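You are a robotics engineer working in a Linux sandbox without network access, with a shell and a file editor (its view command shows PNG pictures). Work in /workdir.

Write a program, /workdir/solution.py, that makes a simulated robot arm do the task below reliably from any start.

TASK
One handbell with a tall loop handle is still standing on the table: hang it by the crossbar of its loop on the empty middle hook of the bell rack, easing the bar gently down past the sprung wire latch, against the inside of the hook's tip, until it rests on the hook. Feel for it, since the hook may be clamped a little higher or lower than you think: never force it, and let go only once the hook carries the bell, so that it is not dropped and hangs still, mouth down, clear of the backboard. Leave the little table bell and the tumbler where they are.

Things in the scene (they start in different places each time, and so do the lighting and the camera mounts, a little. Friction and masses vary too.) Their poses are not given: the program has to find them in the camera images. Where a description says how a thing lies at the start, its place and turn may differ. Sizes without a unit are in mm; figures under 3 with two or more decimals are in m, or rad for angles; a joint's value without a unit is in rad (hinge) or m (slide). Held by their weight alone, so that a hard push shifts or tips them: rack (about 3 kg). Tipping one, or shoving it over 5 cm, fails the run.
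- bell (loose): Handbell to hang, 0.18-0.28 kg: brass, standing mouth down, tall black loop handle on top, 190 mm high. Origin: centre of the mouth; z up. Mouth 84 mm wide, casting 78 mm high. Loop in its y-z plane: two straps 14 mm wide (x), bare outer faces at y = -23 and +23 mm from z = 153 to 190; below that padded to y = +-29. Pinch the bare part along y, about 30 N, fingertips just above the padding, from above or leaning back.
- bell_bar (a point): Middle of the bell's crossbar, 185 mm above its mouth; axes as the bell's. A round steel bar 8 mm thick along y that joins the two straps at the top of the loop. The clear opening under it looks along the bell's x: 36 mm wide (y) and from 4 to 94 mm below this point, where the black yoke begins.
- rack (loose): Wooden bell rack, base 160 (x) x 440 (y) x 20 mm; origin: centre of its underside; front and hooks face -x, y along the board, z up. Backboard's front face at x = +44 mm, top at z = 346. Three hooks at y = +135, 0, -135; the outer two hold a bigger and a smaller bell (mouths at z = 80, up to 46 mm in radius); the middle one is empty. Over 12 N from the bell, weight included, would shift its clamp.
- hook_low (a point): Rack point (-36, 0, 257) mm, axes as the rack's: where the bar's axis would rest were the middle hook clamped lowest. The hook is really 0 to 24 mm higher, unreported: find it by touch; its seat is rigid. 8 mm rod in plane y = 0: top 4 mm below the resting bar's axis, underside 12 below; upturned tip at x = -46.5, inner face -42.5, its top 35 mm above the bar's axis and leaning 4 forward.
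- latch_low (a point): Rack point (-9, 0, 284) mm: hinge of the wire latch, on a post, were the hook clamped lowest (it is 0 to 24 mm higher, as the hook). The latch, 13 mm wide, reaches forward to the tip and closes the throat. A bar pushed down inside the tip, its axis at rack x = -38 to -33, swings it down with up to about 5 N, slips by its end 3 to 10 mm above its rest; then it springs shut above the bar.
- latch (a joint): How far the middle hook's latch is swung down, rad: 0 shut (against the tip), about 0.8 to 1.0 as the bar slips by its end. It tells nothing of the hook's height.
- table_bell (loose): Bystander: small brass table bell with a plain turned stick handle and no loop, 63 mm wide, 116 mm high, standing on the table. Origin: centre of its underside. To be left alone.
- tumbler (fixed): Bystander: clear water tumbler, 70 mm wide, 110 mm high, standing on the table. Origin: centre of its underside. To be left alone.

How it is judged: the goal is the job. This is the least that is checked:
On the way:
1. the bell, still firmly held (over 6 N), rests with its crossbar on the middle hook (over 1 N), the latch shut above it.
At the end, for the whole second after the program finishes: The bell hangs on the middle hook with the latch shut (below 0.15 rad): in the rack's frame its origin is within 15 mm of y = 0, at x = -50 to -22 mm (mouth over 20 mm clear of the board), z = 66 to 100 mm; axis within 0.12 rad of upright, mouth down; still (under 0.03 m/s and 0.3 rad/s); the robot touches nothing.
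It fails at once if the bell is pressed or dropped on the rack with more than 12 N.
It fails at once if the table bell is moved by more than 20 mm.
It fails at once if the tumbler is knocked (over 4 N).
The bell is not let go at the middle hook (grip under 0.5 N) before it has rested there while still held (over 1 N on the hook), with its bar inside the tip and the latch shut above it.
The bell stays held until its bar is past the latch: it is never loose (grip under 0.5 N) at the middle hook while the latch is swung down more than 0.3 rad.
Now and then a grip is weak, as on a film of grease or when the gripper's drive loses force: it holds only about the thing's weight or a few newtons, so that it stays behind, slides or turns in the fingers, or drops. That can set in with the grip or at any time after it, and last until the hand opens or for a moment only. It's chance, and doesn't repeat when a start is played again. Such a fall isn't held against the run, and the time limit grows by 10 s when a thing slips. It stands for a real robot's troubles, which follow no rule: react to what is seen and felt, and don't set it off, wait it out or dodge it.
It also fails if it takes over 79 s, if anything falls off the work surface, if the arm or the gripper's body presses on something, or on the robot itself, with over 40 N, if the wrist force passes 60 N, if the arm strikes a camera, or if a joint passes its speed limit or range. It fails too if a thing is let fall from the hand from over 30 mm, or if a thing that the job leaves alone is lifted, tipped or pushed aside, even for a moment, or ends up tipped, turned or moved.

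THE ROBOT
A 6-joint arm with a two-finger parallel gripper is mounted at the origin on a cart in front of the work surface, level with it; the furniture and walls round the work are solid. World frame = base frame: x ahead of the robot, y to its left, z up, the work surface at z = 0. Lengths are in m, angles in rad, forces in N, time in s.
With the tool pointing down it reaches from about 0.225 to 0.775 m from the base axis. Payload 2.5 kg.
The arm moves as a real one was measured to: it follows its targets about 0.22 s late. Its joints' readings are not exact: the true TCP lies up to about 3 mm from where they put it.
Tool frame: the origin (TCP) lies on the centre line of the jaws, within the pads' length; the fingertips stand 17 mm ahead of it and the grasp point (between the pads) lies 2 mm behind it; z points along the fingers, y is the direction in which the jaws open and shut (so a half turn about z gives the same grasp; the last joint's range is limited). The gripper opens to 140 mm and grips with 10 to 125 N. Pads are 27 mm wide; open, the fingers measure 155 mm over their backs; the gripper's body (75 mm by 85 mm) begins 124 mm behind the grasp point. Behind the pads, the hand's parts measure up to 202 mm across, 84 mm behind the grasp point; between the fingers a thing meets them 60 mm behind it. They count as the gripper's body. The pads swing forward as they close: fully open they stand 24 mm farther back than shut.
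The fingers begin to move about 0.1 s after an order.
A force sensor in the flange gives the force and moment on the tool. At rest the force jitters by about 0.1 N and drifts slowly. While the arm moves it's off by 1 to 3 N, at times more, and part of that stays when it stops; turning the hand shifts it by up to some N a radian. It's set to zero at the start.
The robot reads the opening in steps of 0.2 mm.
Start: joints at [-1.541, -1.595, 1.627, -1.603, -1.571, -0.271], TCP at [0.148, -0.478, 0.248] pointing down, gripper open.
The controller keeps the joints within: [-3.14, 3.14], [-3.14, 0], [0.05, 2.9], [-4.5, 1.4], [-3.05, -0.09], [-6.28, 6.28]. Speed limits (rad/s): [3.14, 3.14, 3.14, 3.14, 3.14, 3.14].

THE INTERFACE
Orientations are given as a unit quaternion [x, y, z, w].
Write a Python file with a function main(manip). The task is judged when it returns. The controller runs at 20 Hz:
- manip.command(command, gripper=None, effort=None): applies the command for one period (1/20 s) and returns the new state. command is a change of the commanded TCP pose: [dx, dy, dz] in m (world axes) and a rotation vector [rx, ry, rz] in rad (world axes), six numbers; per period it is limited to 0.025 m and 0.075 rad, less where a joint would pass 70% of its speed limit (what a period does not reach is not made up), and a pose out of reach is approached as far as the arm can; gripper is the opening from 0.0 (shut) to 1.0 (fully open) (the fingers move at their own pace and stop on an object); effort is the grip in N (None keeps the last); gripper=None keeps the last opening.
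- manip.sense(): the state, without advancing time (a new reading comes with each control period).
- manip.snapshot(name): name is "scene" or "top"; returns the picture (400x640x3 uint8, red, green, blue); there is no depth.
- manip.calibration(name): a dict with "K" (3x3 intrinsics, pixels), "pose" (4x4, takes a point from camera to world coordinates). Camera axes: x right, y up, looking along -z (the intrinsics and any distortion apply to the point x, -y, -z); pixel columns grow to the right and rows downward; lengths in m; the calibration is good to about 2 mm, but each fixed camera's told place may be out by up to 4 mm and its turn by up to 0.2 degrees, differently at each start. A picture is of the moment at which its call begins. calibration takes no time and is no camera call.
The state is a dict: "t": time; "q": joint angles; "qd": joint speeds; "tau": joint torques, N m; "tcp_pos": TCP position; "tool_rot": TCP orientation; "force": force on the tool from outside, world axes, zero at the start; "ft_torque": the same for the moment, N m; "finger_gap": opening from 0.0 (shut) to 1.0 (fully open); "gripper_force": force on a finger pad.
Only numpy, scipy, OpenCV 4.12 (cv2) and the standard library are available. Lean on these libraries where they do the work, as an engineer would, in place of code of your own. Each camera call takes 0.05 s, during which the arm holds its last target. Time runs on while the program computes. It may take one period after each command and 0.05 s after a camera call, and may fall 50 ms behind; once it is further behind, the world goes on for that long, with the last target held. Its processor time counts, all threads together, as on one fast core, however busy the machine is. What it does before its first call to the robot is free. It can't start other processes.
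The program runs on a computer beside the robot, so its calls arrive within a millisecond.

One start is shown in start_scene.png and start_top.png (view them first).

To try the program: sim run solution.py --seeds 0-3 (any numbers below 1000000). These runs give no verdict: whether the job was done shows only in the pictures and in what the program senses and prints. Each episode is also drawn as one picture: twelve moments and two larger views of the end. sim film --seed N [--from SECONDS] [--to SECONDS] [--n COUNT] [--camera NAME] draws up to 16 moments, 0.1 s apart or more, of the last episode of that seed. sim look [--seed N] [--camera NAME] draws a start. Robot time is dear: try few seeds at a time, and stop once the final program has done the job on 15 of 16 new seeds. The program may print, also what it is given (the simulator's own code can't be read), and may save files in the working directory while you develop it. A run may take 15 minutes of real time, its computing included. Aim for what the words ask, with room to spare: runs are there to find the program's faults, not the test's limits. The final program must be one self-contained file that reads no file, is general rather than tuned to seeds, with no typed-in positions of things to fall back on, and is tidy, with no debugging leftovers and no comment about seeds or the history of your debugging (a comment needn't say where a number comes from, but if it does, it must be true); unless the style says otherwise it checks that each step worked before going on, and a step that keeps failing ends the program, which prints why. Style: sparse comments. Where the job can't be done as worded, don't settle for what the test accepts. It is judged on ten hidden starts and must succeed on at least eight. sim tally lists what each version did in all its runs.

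View /workdir/start_scene.png

View /workdir/start_top.png

```bash
cd /workdir; ls -la; sim --help; nproc; python3 -c "import cv2,scipy,numpy;print(cv2.__version__,scipy.__version__,numpy.__version__)"
```

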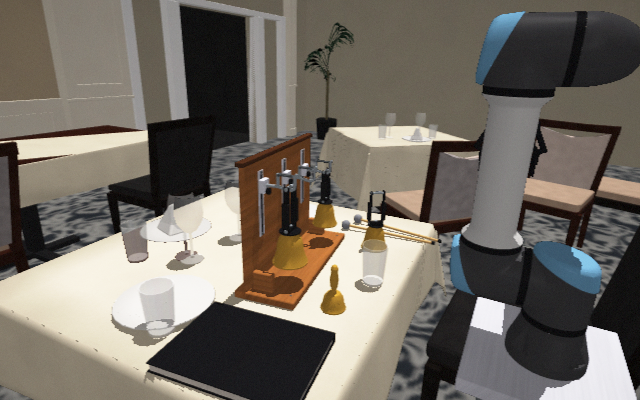

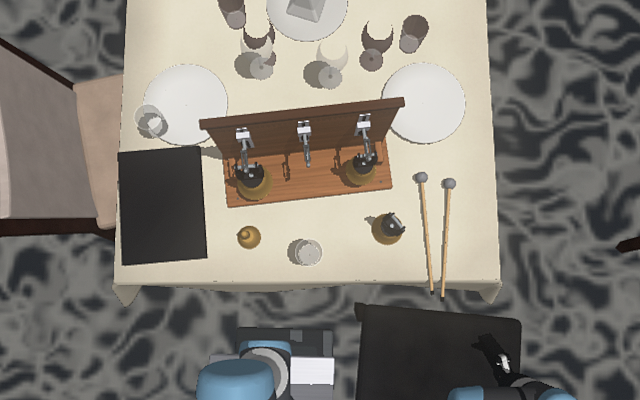

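```text
total 732
drwxr-xr-x  3 agent agent   4096 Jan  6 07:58 .
drwxr-xr-x 23 root  root    4096 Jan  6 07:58 ..
drwxr-xr-x  2 agent agent   4096 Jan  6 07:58 pics
-rw-r--r--  1 agent agent 405055 Jan  1  1970 start_scene.png
-rw-r--r--  1 agent agent 329891 Jan  1  1970 start_top.png
usage: sim [-h] {run,look,film,tally} ...

positional arguments:
  {run,look,film,tally}

options:
  -h, --help            show this help message and exit
4
4.12.0 1.16.1 2.3.5
```

```bash
cd /workdir; sim run --help; sim look --help; sim film --help; mkdir -p data; cat > grab.py <<'E'
import numpy as np, cv2, pickle, time
def main(manip):
    d={'s':manip.sense()}
    for n in ('scene','top'):
        d[n]=manip.snapshot(n); d[n+'_c']=manip.calibration(n)
    d['top2']=manip.snapshot('top')
    print(d['s'],d['scene_c'],d['top_c'])
    pickle.dump(d,open('data/g_%d.pkl'%(time.time()*1000),'wb'))
E
sim run grab.py --seeds 0-0; ls data pics
```

```text
usage: sim run [-h] [--seeds SEEDS] [--film] program

positional arguments:
  program

options:
  -h, --help     show this help message and exit
  --seeds SEEDS
  --film
usage: sim look [-h] [--seed SEED] [--camera CAMERA]

options:
  -h, --help       show this help message and exit
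  --seed SEED
  --camera CAMERA
usage: sim film [-h] [--seed SEED] [--from START] [--to STOP] [--n N]
                [--camera CAMERA]

options:
  -h, --help       show this help message and exit
  --seed SEED
  --from START
  --to STOP
  --n N
  --camera CAMERA
seed 0: ran (1.45 s)
  peaks (forces smoothed over 0.04 s; joint_speed as a share of its limit): {'wrist_N': 0.02, 'joint_speed': 0.0}
  printed:
    {'t': 0.0, 'q': array([-1.541304, -1.5945  ,  1.6272  , -1.6035  , -1.5708  , -0.271308]), 'qd': array([ 0.00057146, -0.00028731, -0.00051176, -0.00030703, -0.00066237,
            0.00066468]), 'tau': array([ 6.60036437e-03, -2.25474424e+01, -2.37053684e+01, -2.64515166e+00,
           -2.57718493e-03,  3.18723269e-03]), 'tcp_pos': array([ 0.14814547, -0.47755767,  0.24819886]), 'tool_rot': array([ 8.05072883e-01, -5.93175904e-01, -3.13275173e-07,  2.57838642e-06]), 'force': array([0., 0., 0.]), 'ft_torque': array([-4.01364811e-05, -5.64733112e-04,  3.41612933e-04]), 'gripper_force': 0.0, 'finger_gap': 0.9997499999999999} {'K': array([[392.65507229,   0.        , 324.08822774],
           [  0.        , 392.65507229, 197.58269783],
           [  0.        ,   0.        ,   1.        ]]), 'pose': array([[-0.90476531,  0.11745354, -0.40939517,  0.09302352],
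           [-0.42522454, -0.3036376 ,  0.85263609,  0.78679804],
           [-0.02416264,  0.94552043,  0.32466489,  0.52853479],
           [ 0.        ,  0.        ,  0.        ,  1.        ]])} {'K': array([[569.78421844,   0.        , 321.76971819],
           [  0.        , 569.78421844, 197.17091874],
           [  0.        ,   0.        ,   1.        ]]), 'pose': array([[ 0.00404641,  0.98862597, -0.15034064,  0.35913597],
           [-0.99998923,  0.00434226,  0.0016396 , -0.08124303],
           [ 0.00227376,  0.15033239,  0.9886329 ,  1.48937985],
           [ 0.        ,  0.        ,  0.        ,  1.        ]])}
1 run
data:
g_1799222408285.pkl

pics:
```

```bash
cd /workdir; sed -i '/print(/d' grab.py; sim run grab.py --seeds 1-15 | tail -5; ls data pics; sim look --seed 1 --camera top; cat > load.py <<'E'
import glob,pickle
D=[pickle.load(open(f,'rb')) for f in sorted(glob.glob('/workdir/data/g_*.pkl'))]
E
python3 -c "
from load import *
import numpy as np,cv2
np.set_printoptions(precision=3,suppress=True)
for d in D: print(d['scene_c']['pose'][:3,3],d['top_c']['pose'][:3,3],d['top_c']['K'][0],d['scene_c']['K'][0],d['s']['tcp_pos'])
for n in ('top','scene'):
  im=np.vstack([np.hstack([d[n][40:330,100:520] for d in D[i*4:i*4+4]]) for i in range(4)])
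  cv2.imwrite('m_%s.png'%n,im[:,:,::-1])
"
```

```text
seed 14: ran (1.45 s)
  peaks (forces smoothed over 0.04 s; joint_speed as a share of its limit): {'wrist_N': 0.02, 'joint_speed': 0.0}
seed 15: ran (1.45 s)
  peaks (forces smoothed over 0.04 s; joint_speed as a share of its limit): {'wrist_N': 0.02, 'joint_speed': 0.0}
15 run
data:
g_1799222408285.pkl
g_1799222436012.pkl
g_1799222436015.pkl
g_1799222436099.pkl
g_1799222436645.pkl
g_1799222440654.pkl
g_1799222440776.pkl
g_1799222441031.pkl
g_1799222441710.pkl
g_1799222444730.pkl
g_1799222444910.pkl
g_1799222445252.pkl
g_1799222446128.pkl
g_1799222448152.pkl
g_1799222448651.pkl
g_1799222448900.pkl

pics:
picture: /workdir/pics/look_1.png
[0.093 0.787 0.529] [ 0.359 -0.081  1.489] [569.784   0.    321.77 ] [392.655   0.    324.088] [ 0.148 -0.478  0.248]
[0.089 0.785 0.539] [ 0.346 -0.099  1.513] [569.784   0.    321.77 ] [392.655   0.    324.088] [ 0.148 -0.478  0.248]
[0.108 0.805 0.533] [ 0.361 -0.093  1.486] [569.784   0.    321.77 ] [392.655   0.    324.088] [ 0.148 -0.478  0.248]
[0.098 0.796 0.543] [ 0.361 -0.1    1.508] [569.784   0.    321.77 ] [392.655   0.    324.088] [ 0.148 -0.478  0.248]
[0.105 0.808 0.553] [ 0.363 -0.094  1.484] [569.784   0.    321.77 ] [392.655   0.    324.088] [ 0.148 -0.478  0.248]
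[0.099 0.813 0.531] [ 0.337 -0.094  1.513] [569.784   0.    321.77 ] [392.655   0.    324.088] [ 0.148 -0.478  0.248]
[0.11  0.813 0.554] [ 0.346 -0.113  1.513] [569.784   0.    321.77 ] [392.655   0.    324.088] [ 0.148 -0.478  0.248]
[0.08  0.792 0.527] [ 0.363 -0.083  1.483] [569.784   0.    321.77 ] [392.655   0.    324.088] [ 0.148 -0.478  0.248]
[0.077 0.805 0.55 ] [ 0.336 -0.086  1.503] [569.784   0.    321.77 ] [392.655   0.    324.088] [ 0.148 -0.478  0.248]
[0.08  0.806 0.528] [ 0.349 -0.096  1.516] [569.784   0.    321.77 ] [392.655   0.    324.088] [ 0.148 -0.478  0.248]
[0.081 0.81  0.551] [ 0.339 -0.095  1.484] [569.784   0.    321.77 ] [392.655   0.    324.088] [ 0.148 -0.478  0.248]
[0.091 0.818 0.53 ] [ 0.333 -0.1    1.509] [569.784   0.    321.77 ] [392.655   0.    324.088] [ 0.148 -0.478  0.248]
[0.11  0.8   0.546] [ 0.343 -0.102  1.516] [569.784   0.    321.77 ] [392.655   0.    324.088] [ 0.148 -0.478  0.248]
[0.099 0.801 0.528] [ 0.337 -0.1    1.483] [569.784   0.    321.77 ] [392.655   0.    324.088] [ 0.148 -0.478  0.248]
[0.098 0.803 0.532] [ 0.361 -0.108  1.491] [569.784   0.    321.77 ] [392.655   0.    324.088] [ 0.148 -0.478  0.248]
[0.075 0.8   0.528] [ 0.339 -0.109  1.482] [569.784   0.    321.77 ] [392.655   0.    324.088] [ 0.148 -0.478  0.248]
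```

View /workdir/m_top.png

View /workdir/m_scene.png

View /workdir/pics/look_1.png

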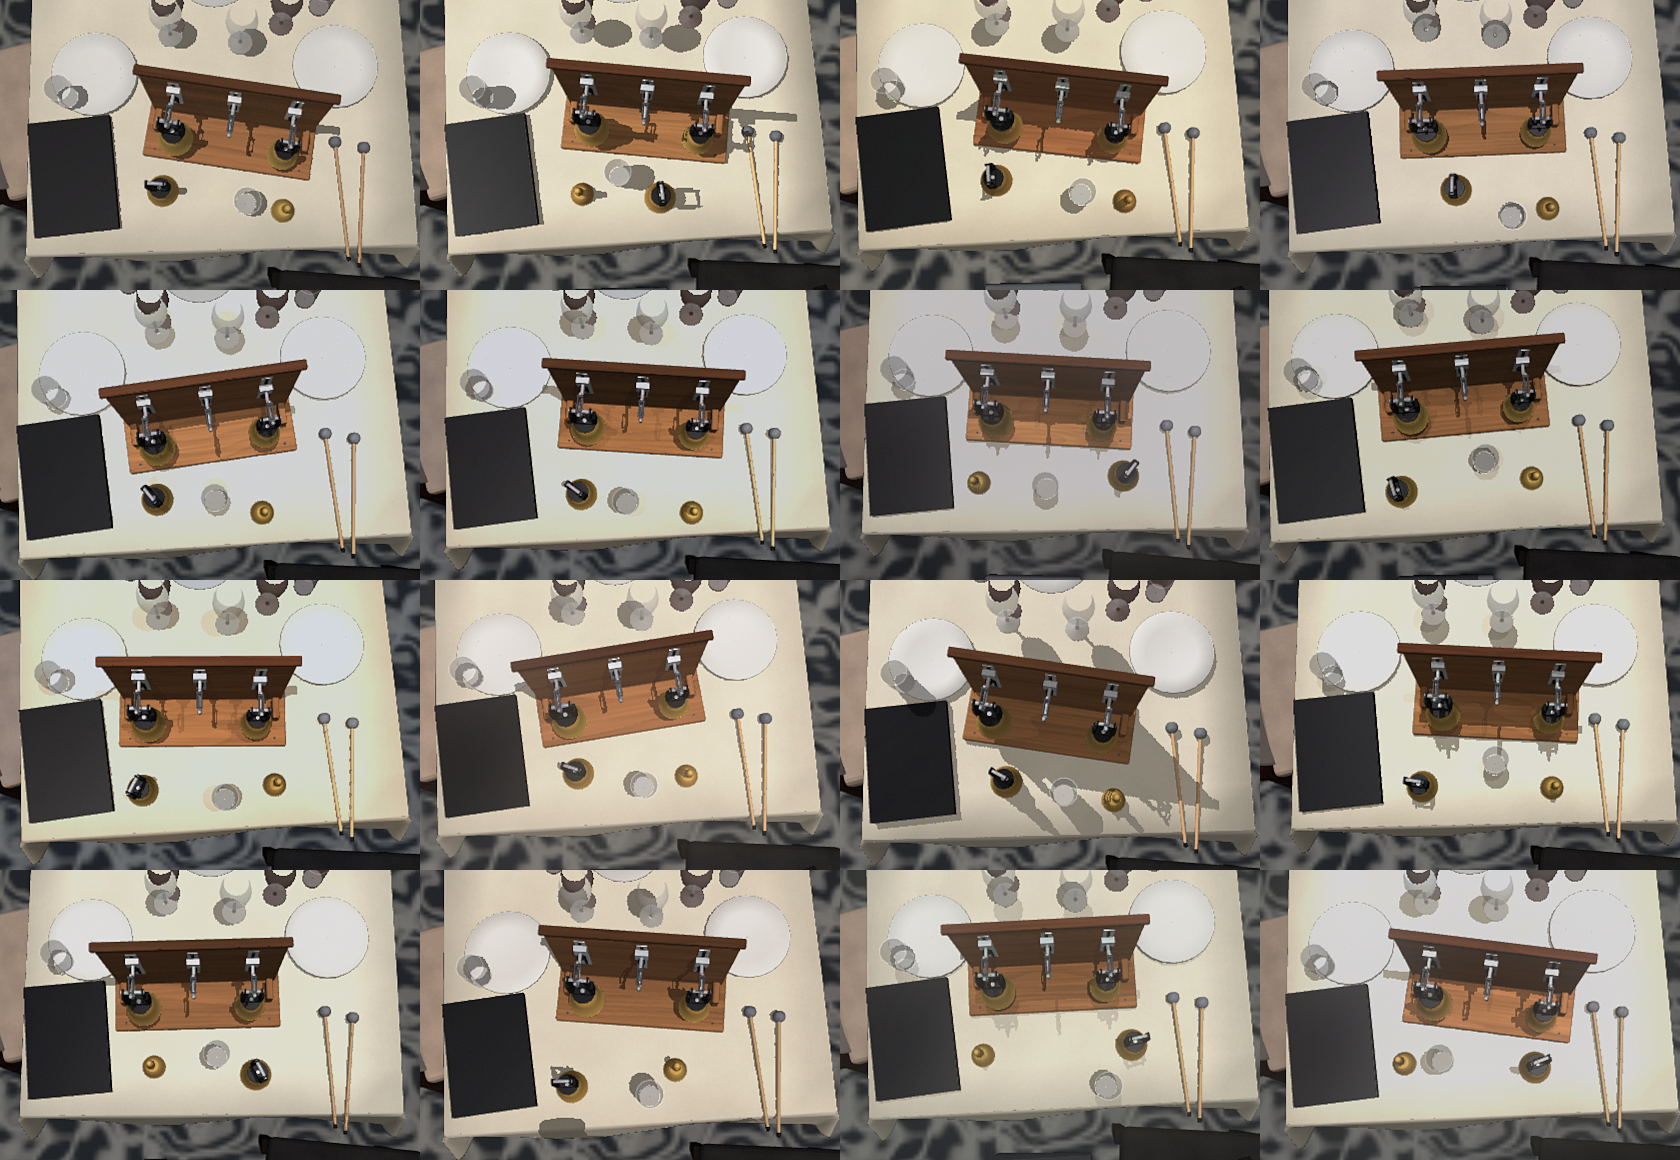

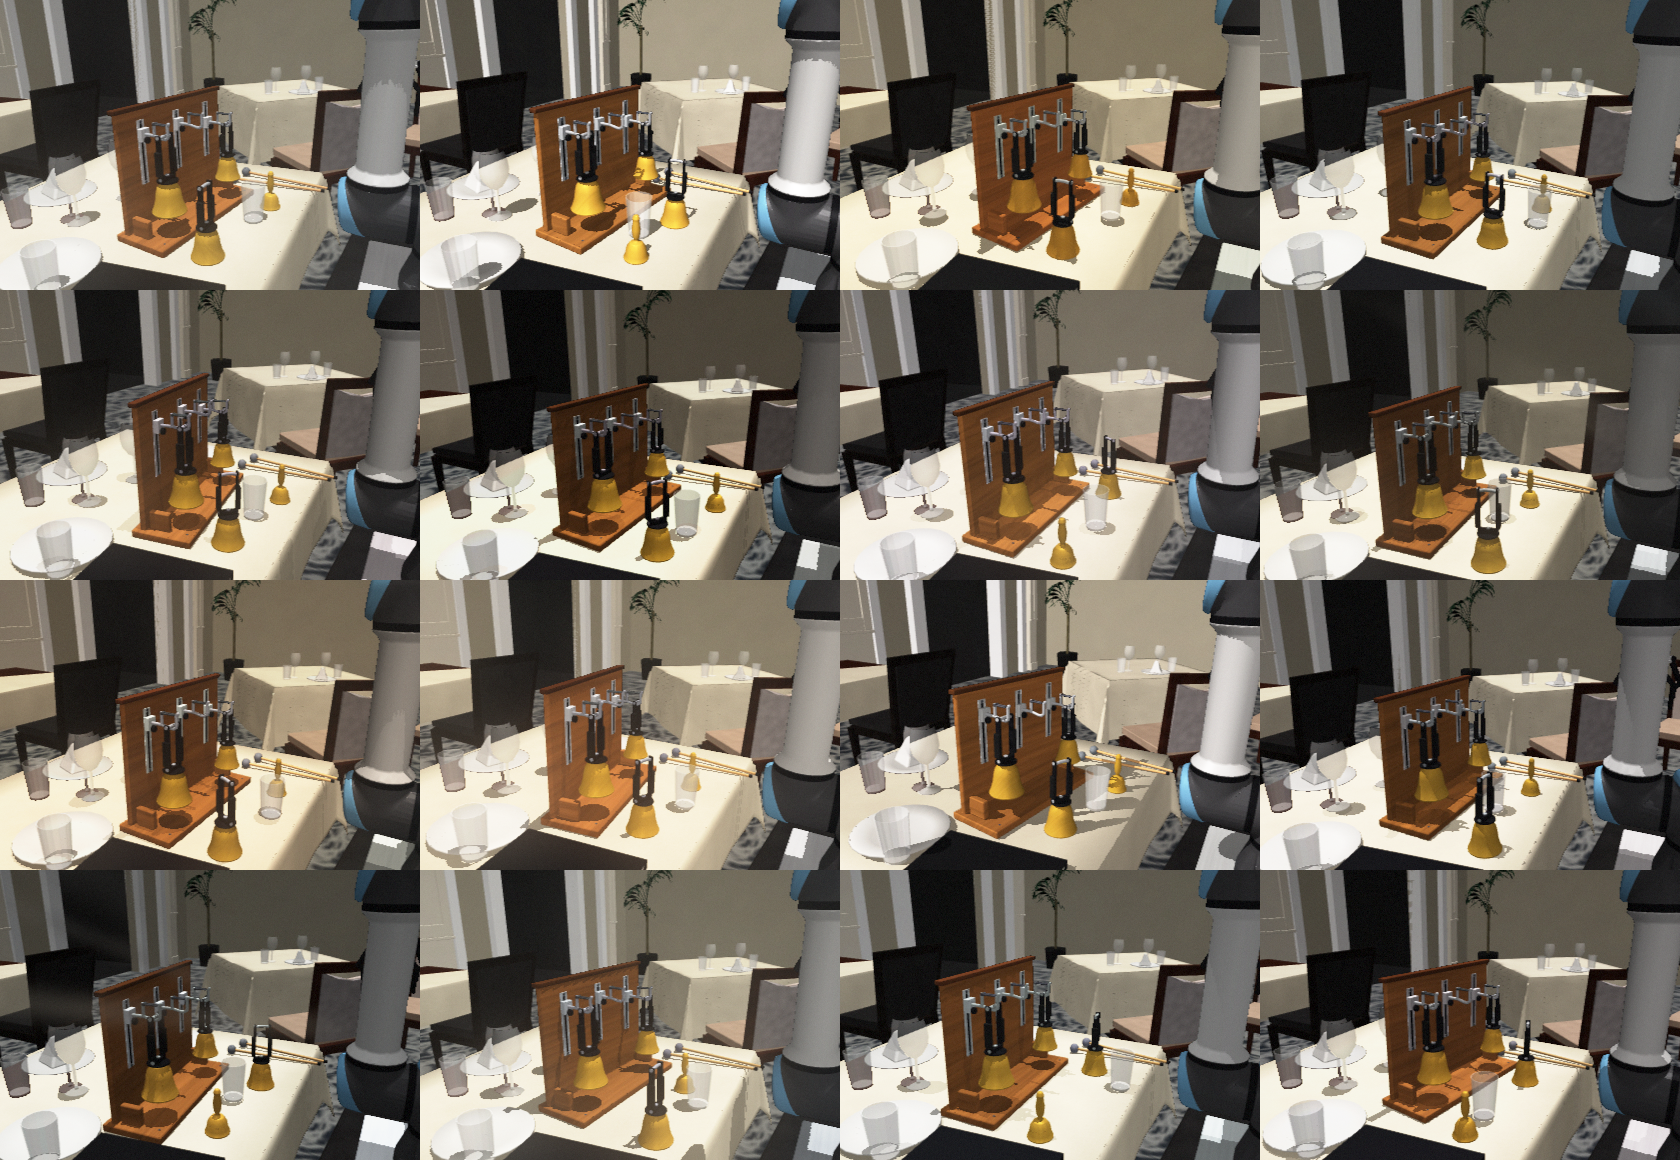

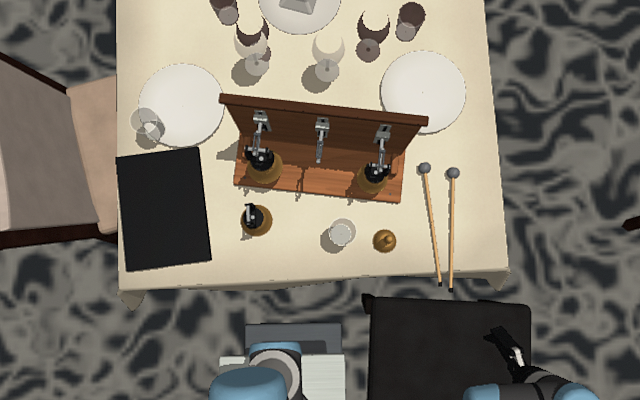

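```bash
cd /workdir; python3 -c "
from load import *
import numpy as np,cv2
z=lambda im,k:cv2.resize(im[:,:,::-1],None,fx=k,fy=k,interpolation=cv2.INTER_CUBIC)
cv2.imwrite('z1.png',np.vstack([z(D[i]['top'][85:265,190:460],5) for i in (0,6)]))
cv2.imwrite('z2.png',np.hstack([z(D[i]['scene'][115:320,200:380],5) for i in (0,10)]))
print(np.std(D[0]['top'].astype(float)-D[0]['top2']), np.std(D[5]['top'].astype(float)-D[5]['top2']))
"
```

View /workdir/z1.png

View /workdir/z2.png

```text
1.1673642866582958 1.208896935614128
```

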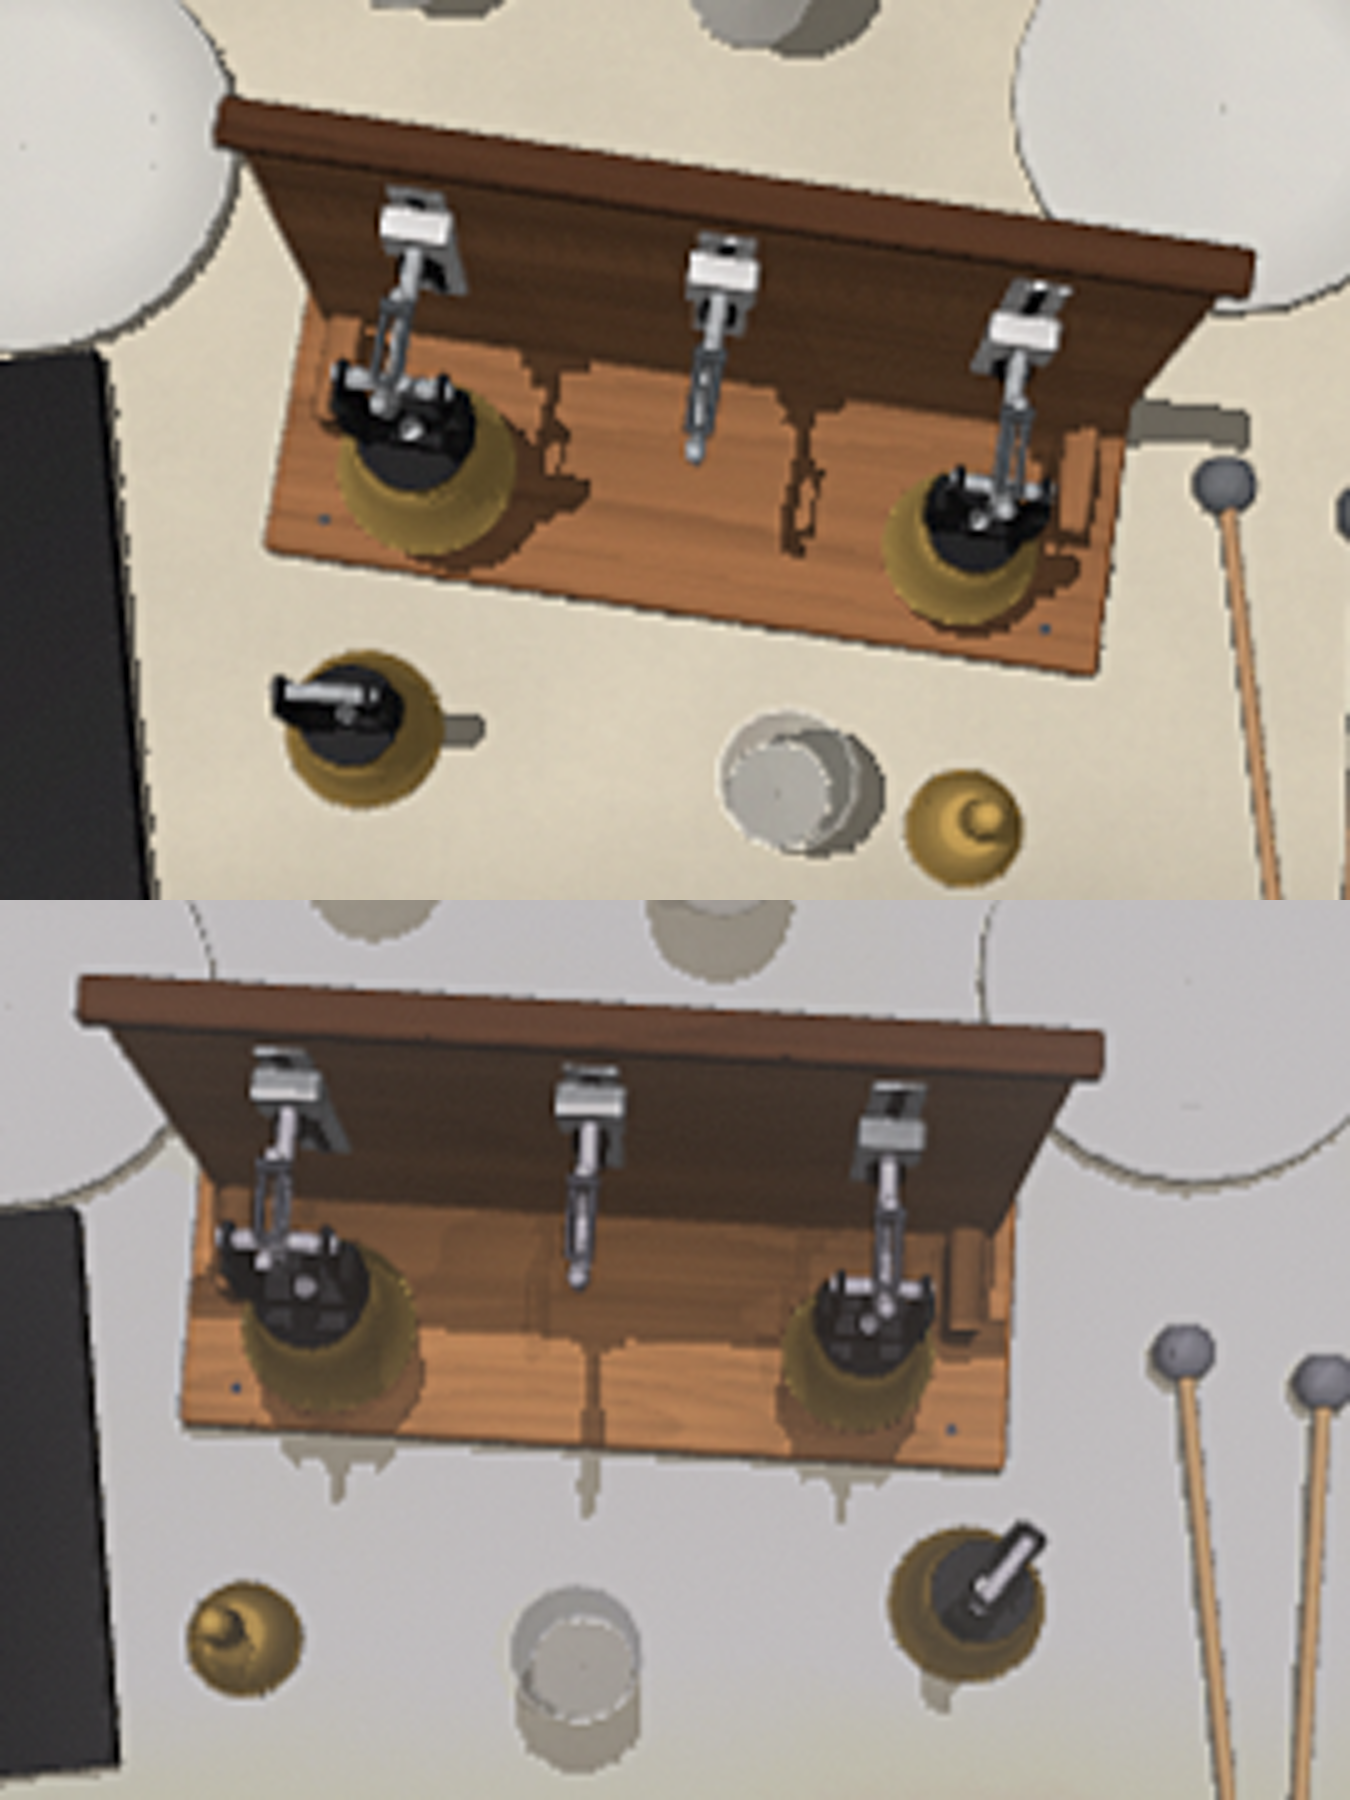

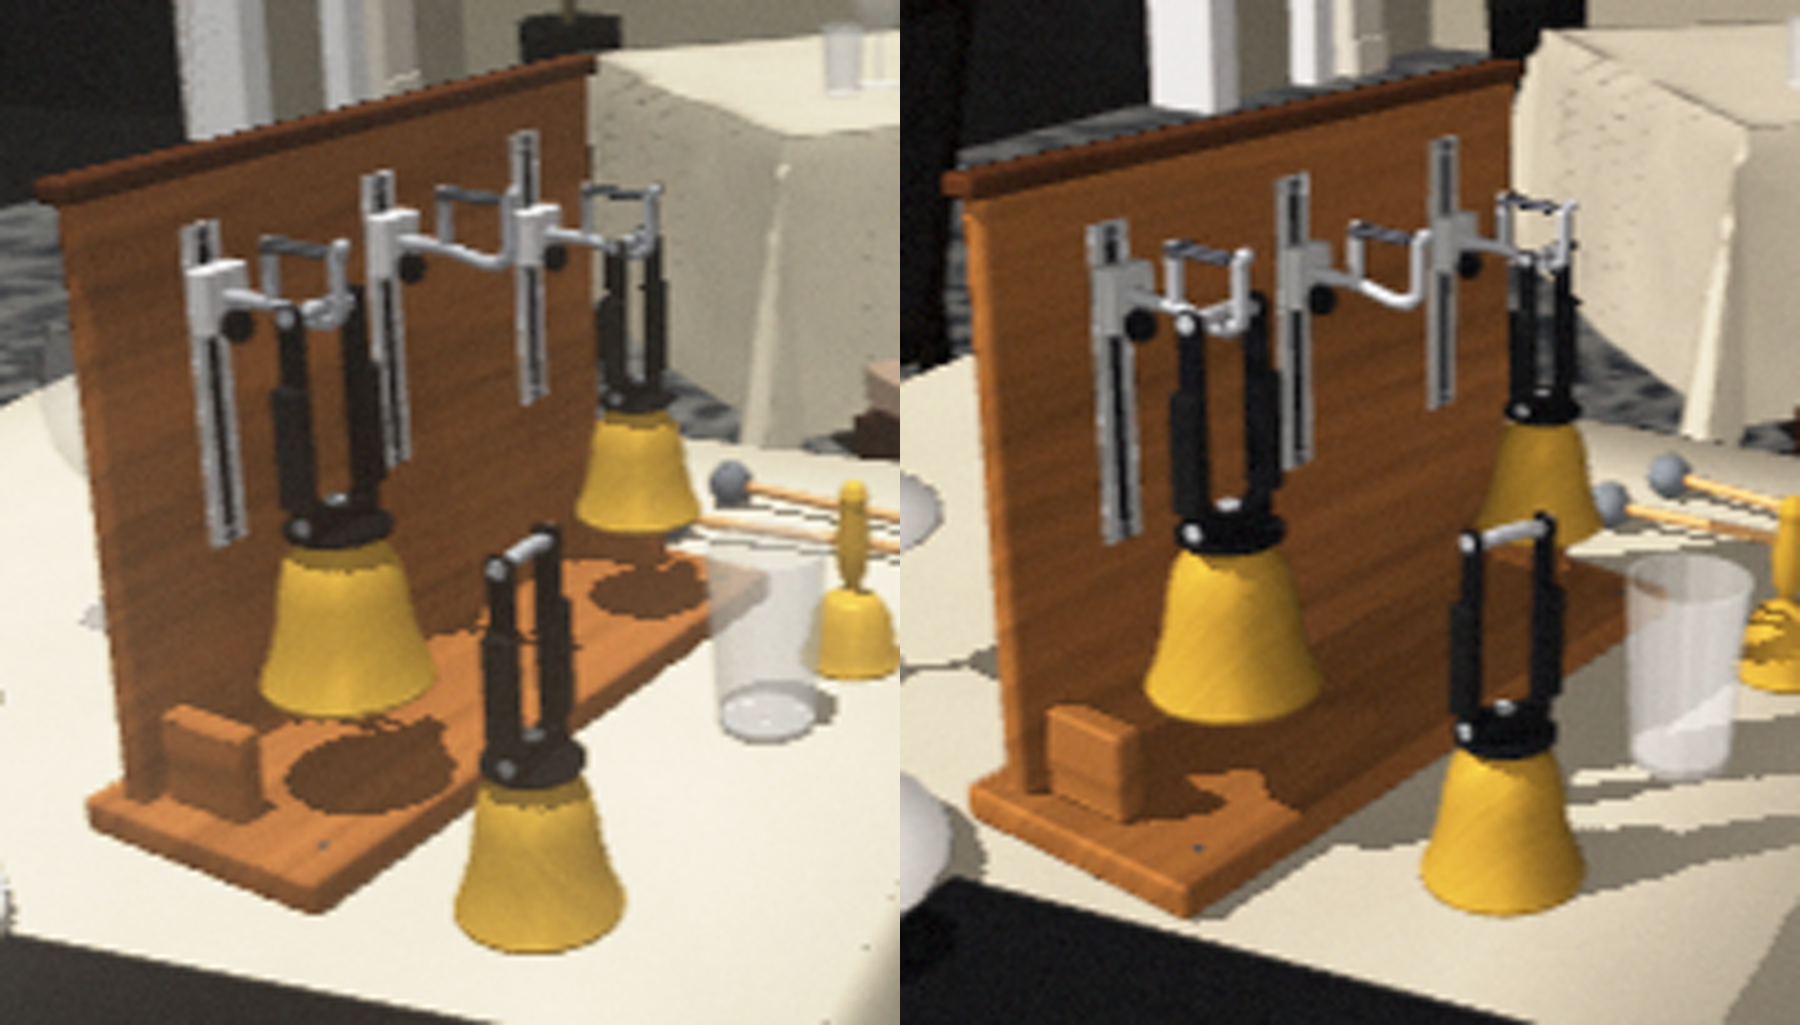

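```bash
cd /workdir; cat > t1.py <<'E'
from load import *
import numpy as np,cv2
out=[]
for n,sl in (('top',np.s_[70:290,170:470]),('scene',np.s_[110:330,170:470])):
  for i in (0,1,4,6,10,15):
    im=D[i][n][sl]; h=cv2.cvtColor(cv2.GaussianBlur(im,(0,0),.6),cv2.COLOR_RGB2HSV_FULL).astype(float)
    H=h[...,0]*360/256;S=h[...,1]/255;V=h[...,2]
    o=im.copy()//2
    o[(H>5)&(H<32)&(S>.3)&(V>25)]=(255,0,0)
    o[(H>=34)&(H<60)&(S>.45)&(V>40)]=(255,255,0)
    o[(V<60)&(S<.3)]=(0,0,255)
    out.append(o)
cv2.imwrite('z1.png',cv2.resize(np.vstack([np.hstack(out[i:i+3]) for i in range(0,12,3)])[:,:,::-1],None,fx=2,fy=2,interpolation=0))
E
python3 t1.py
```

View /workdir/z1.png

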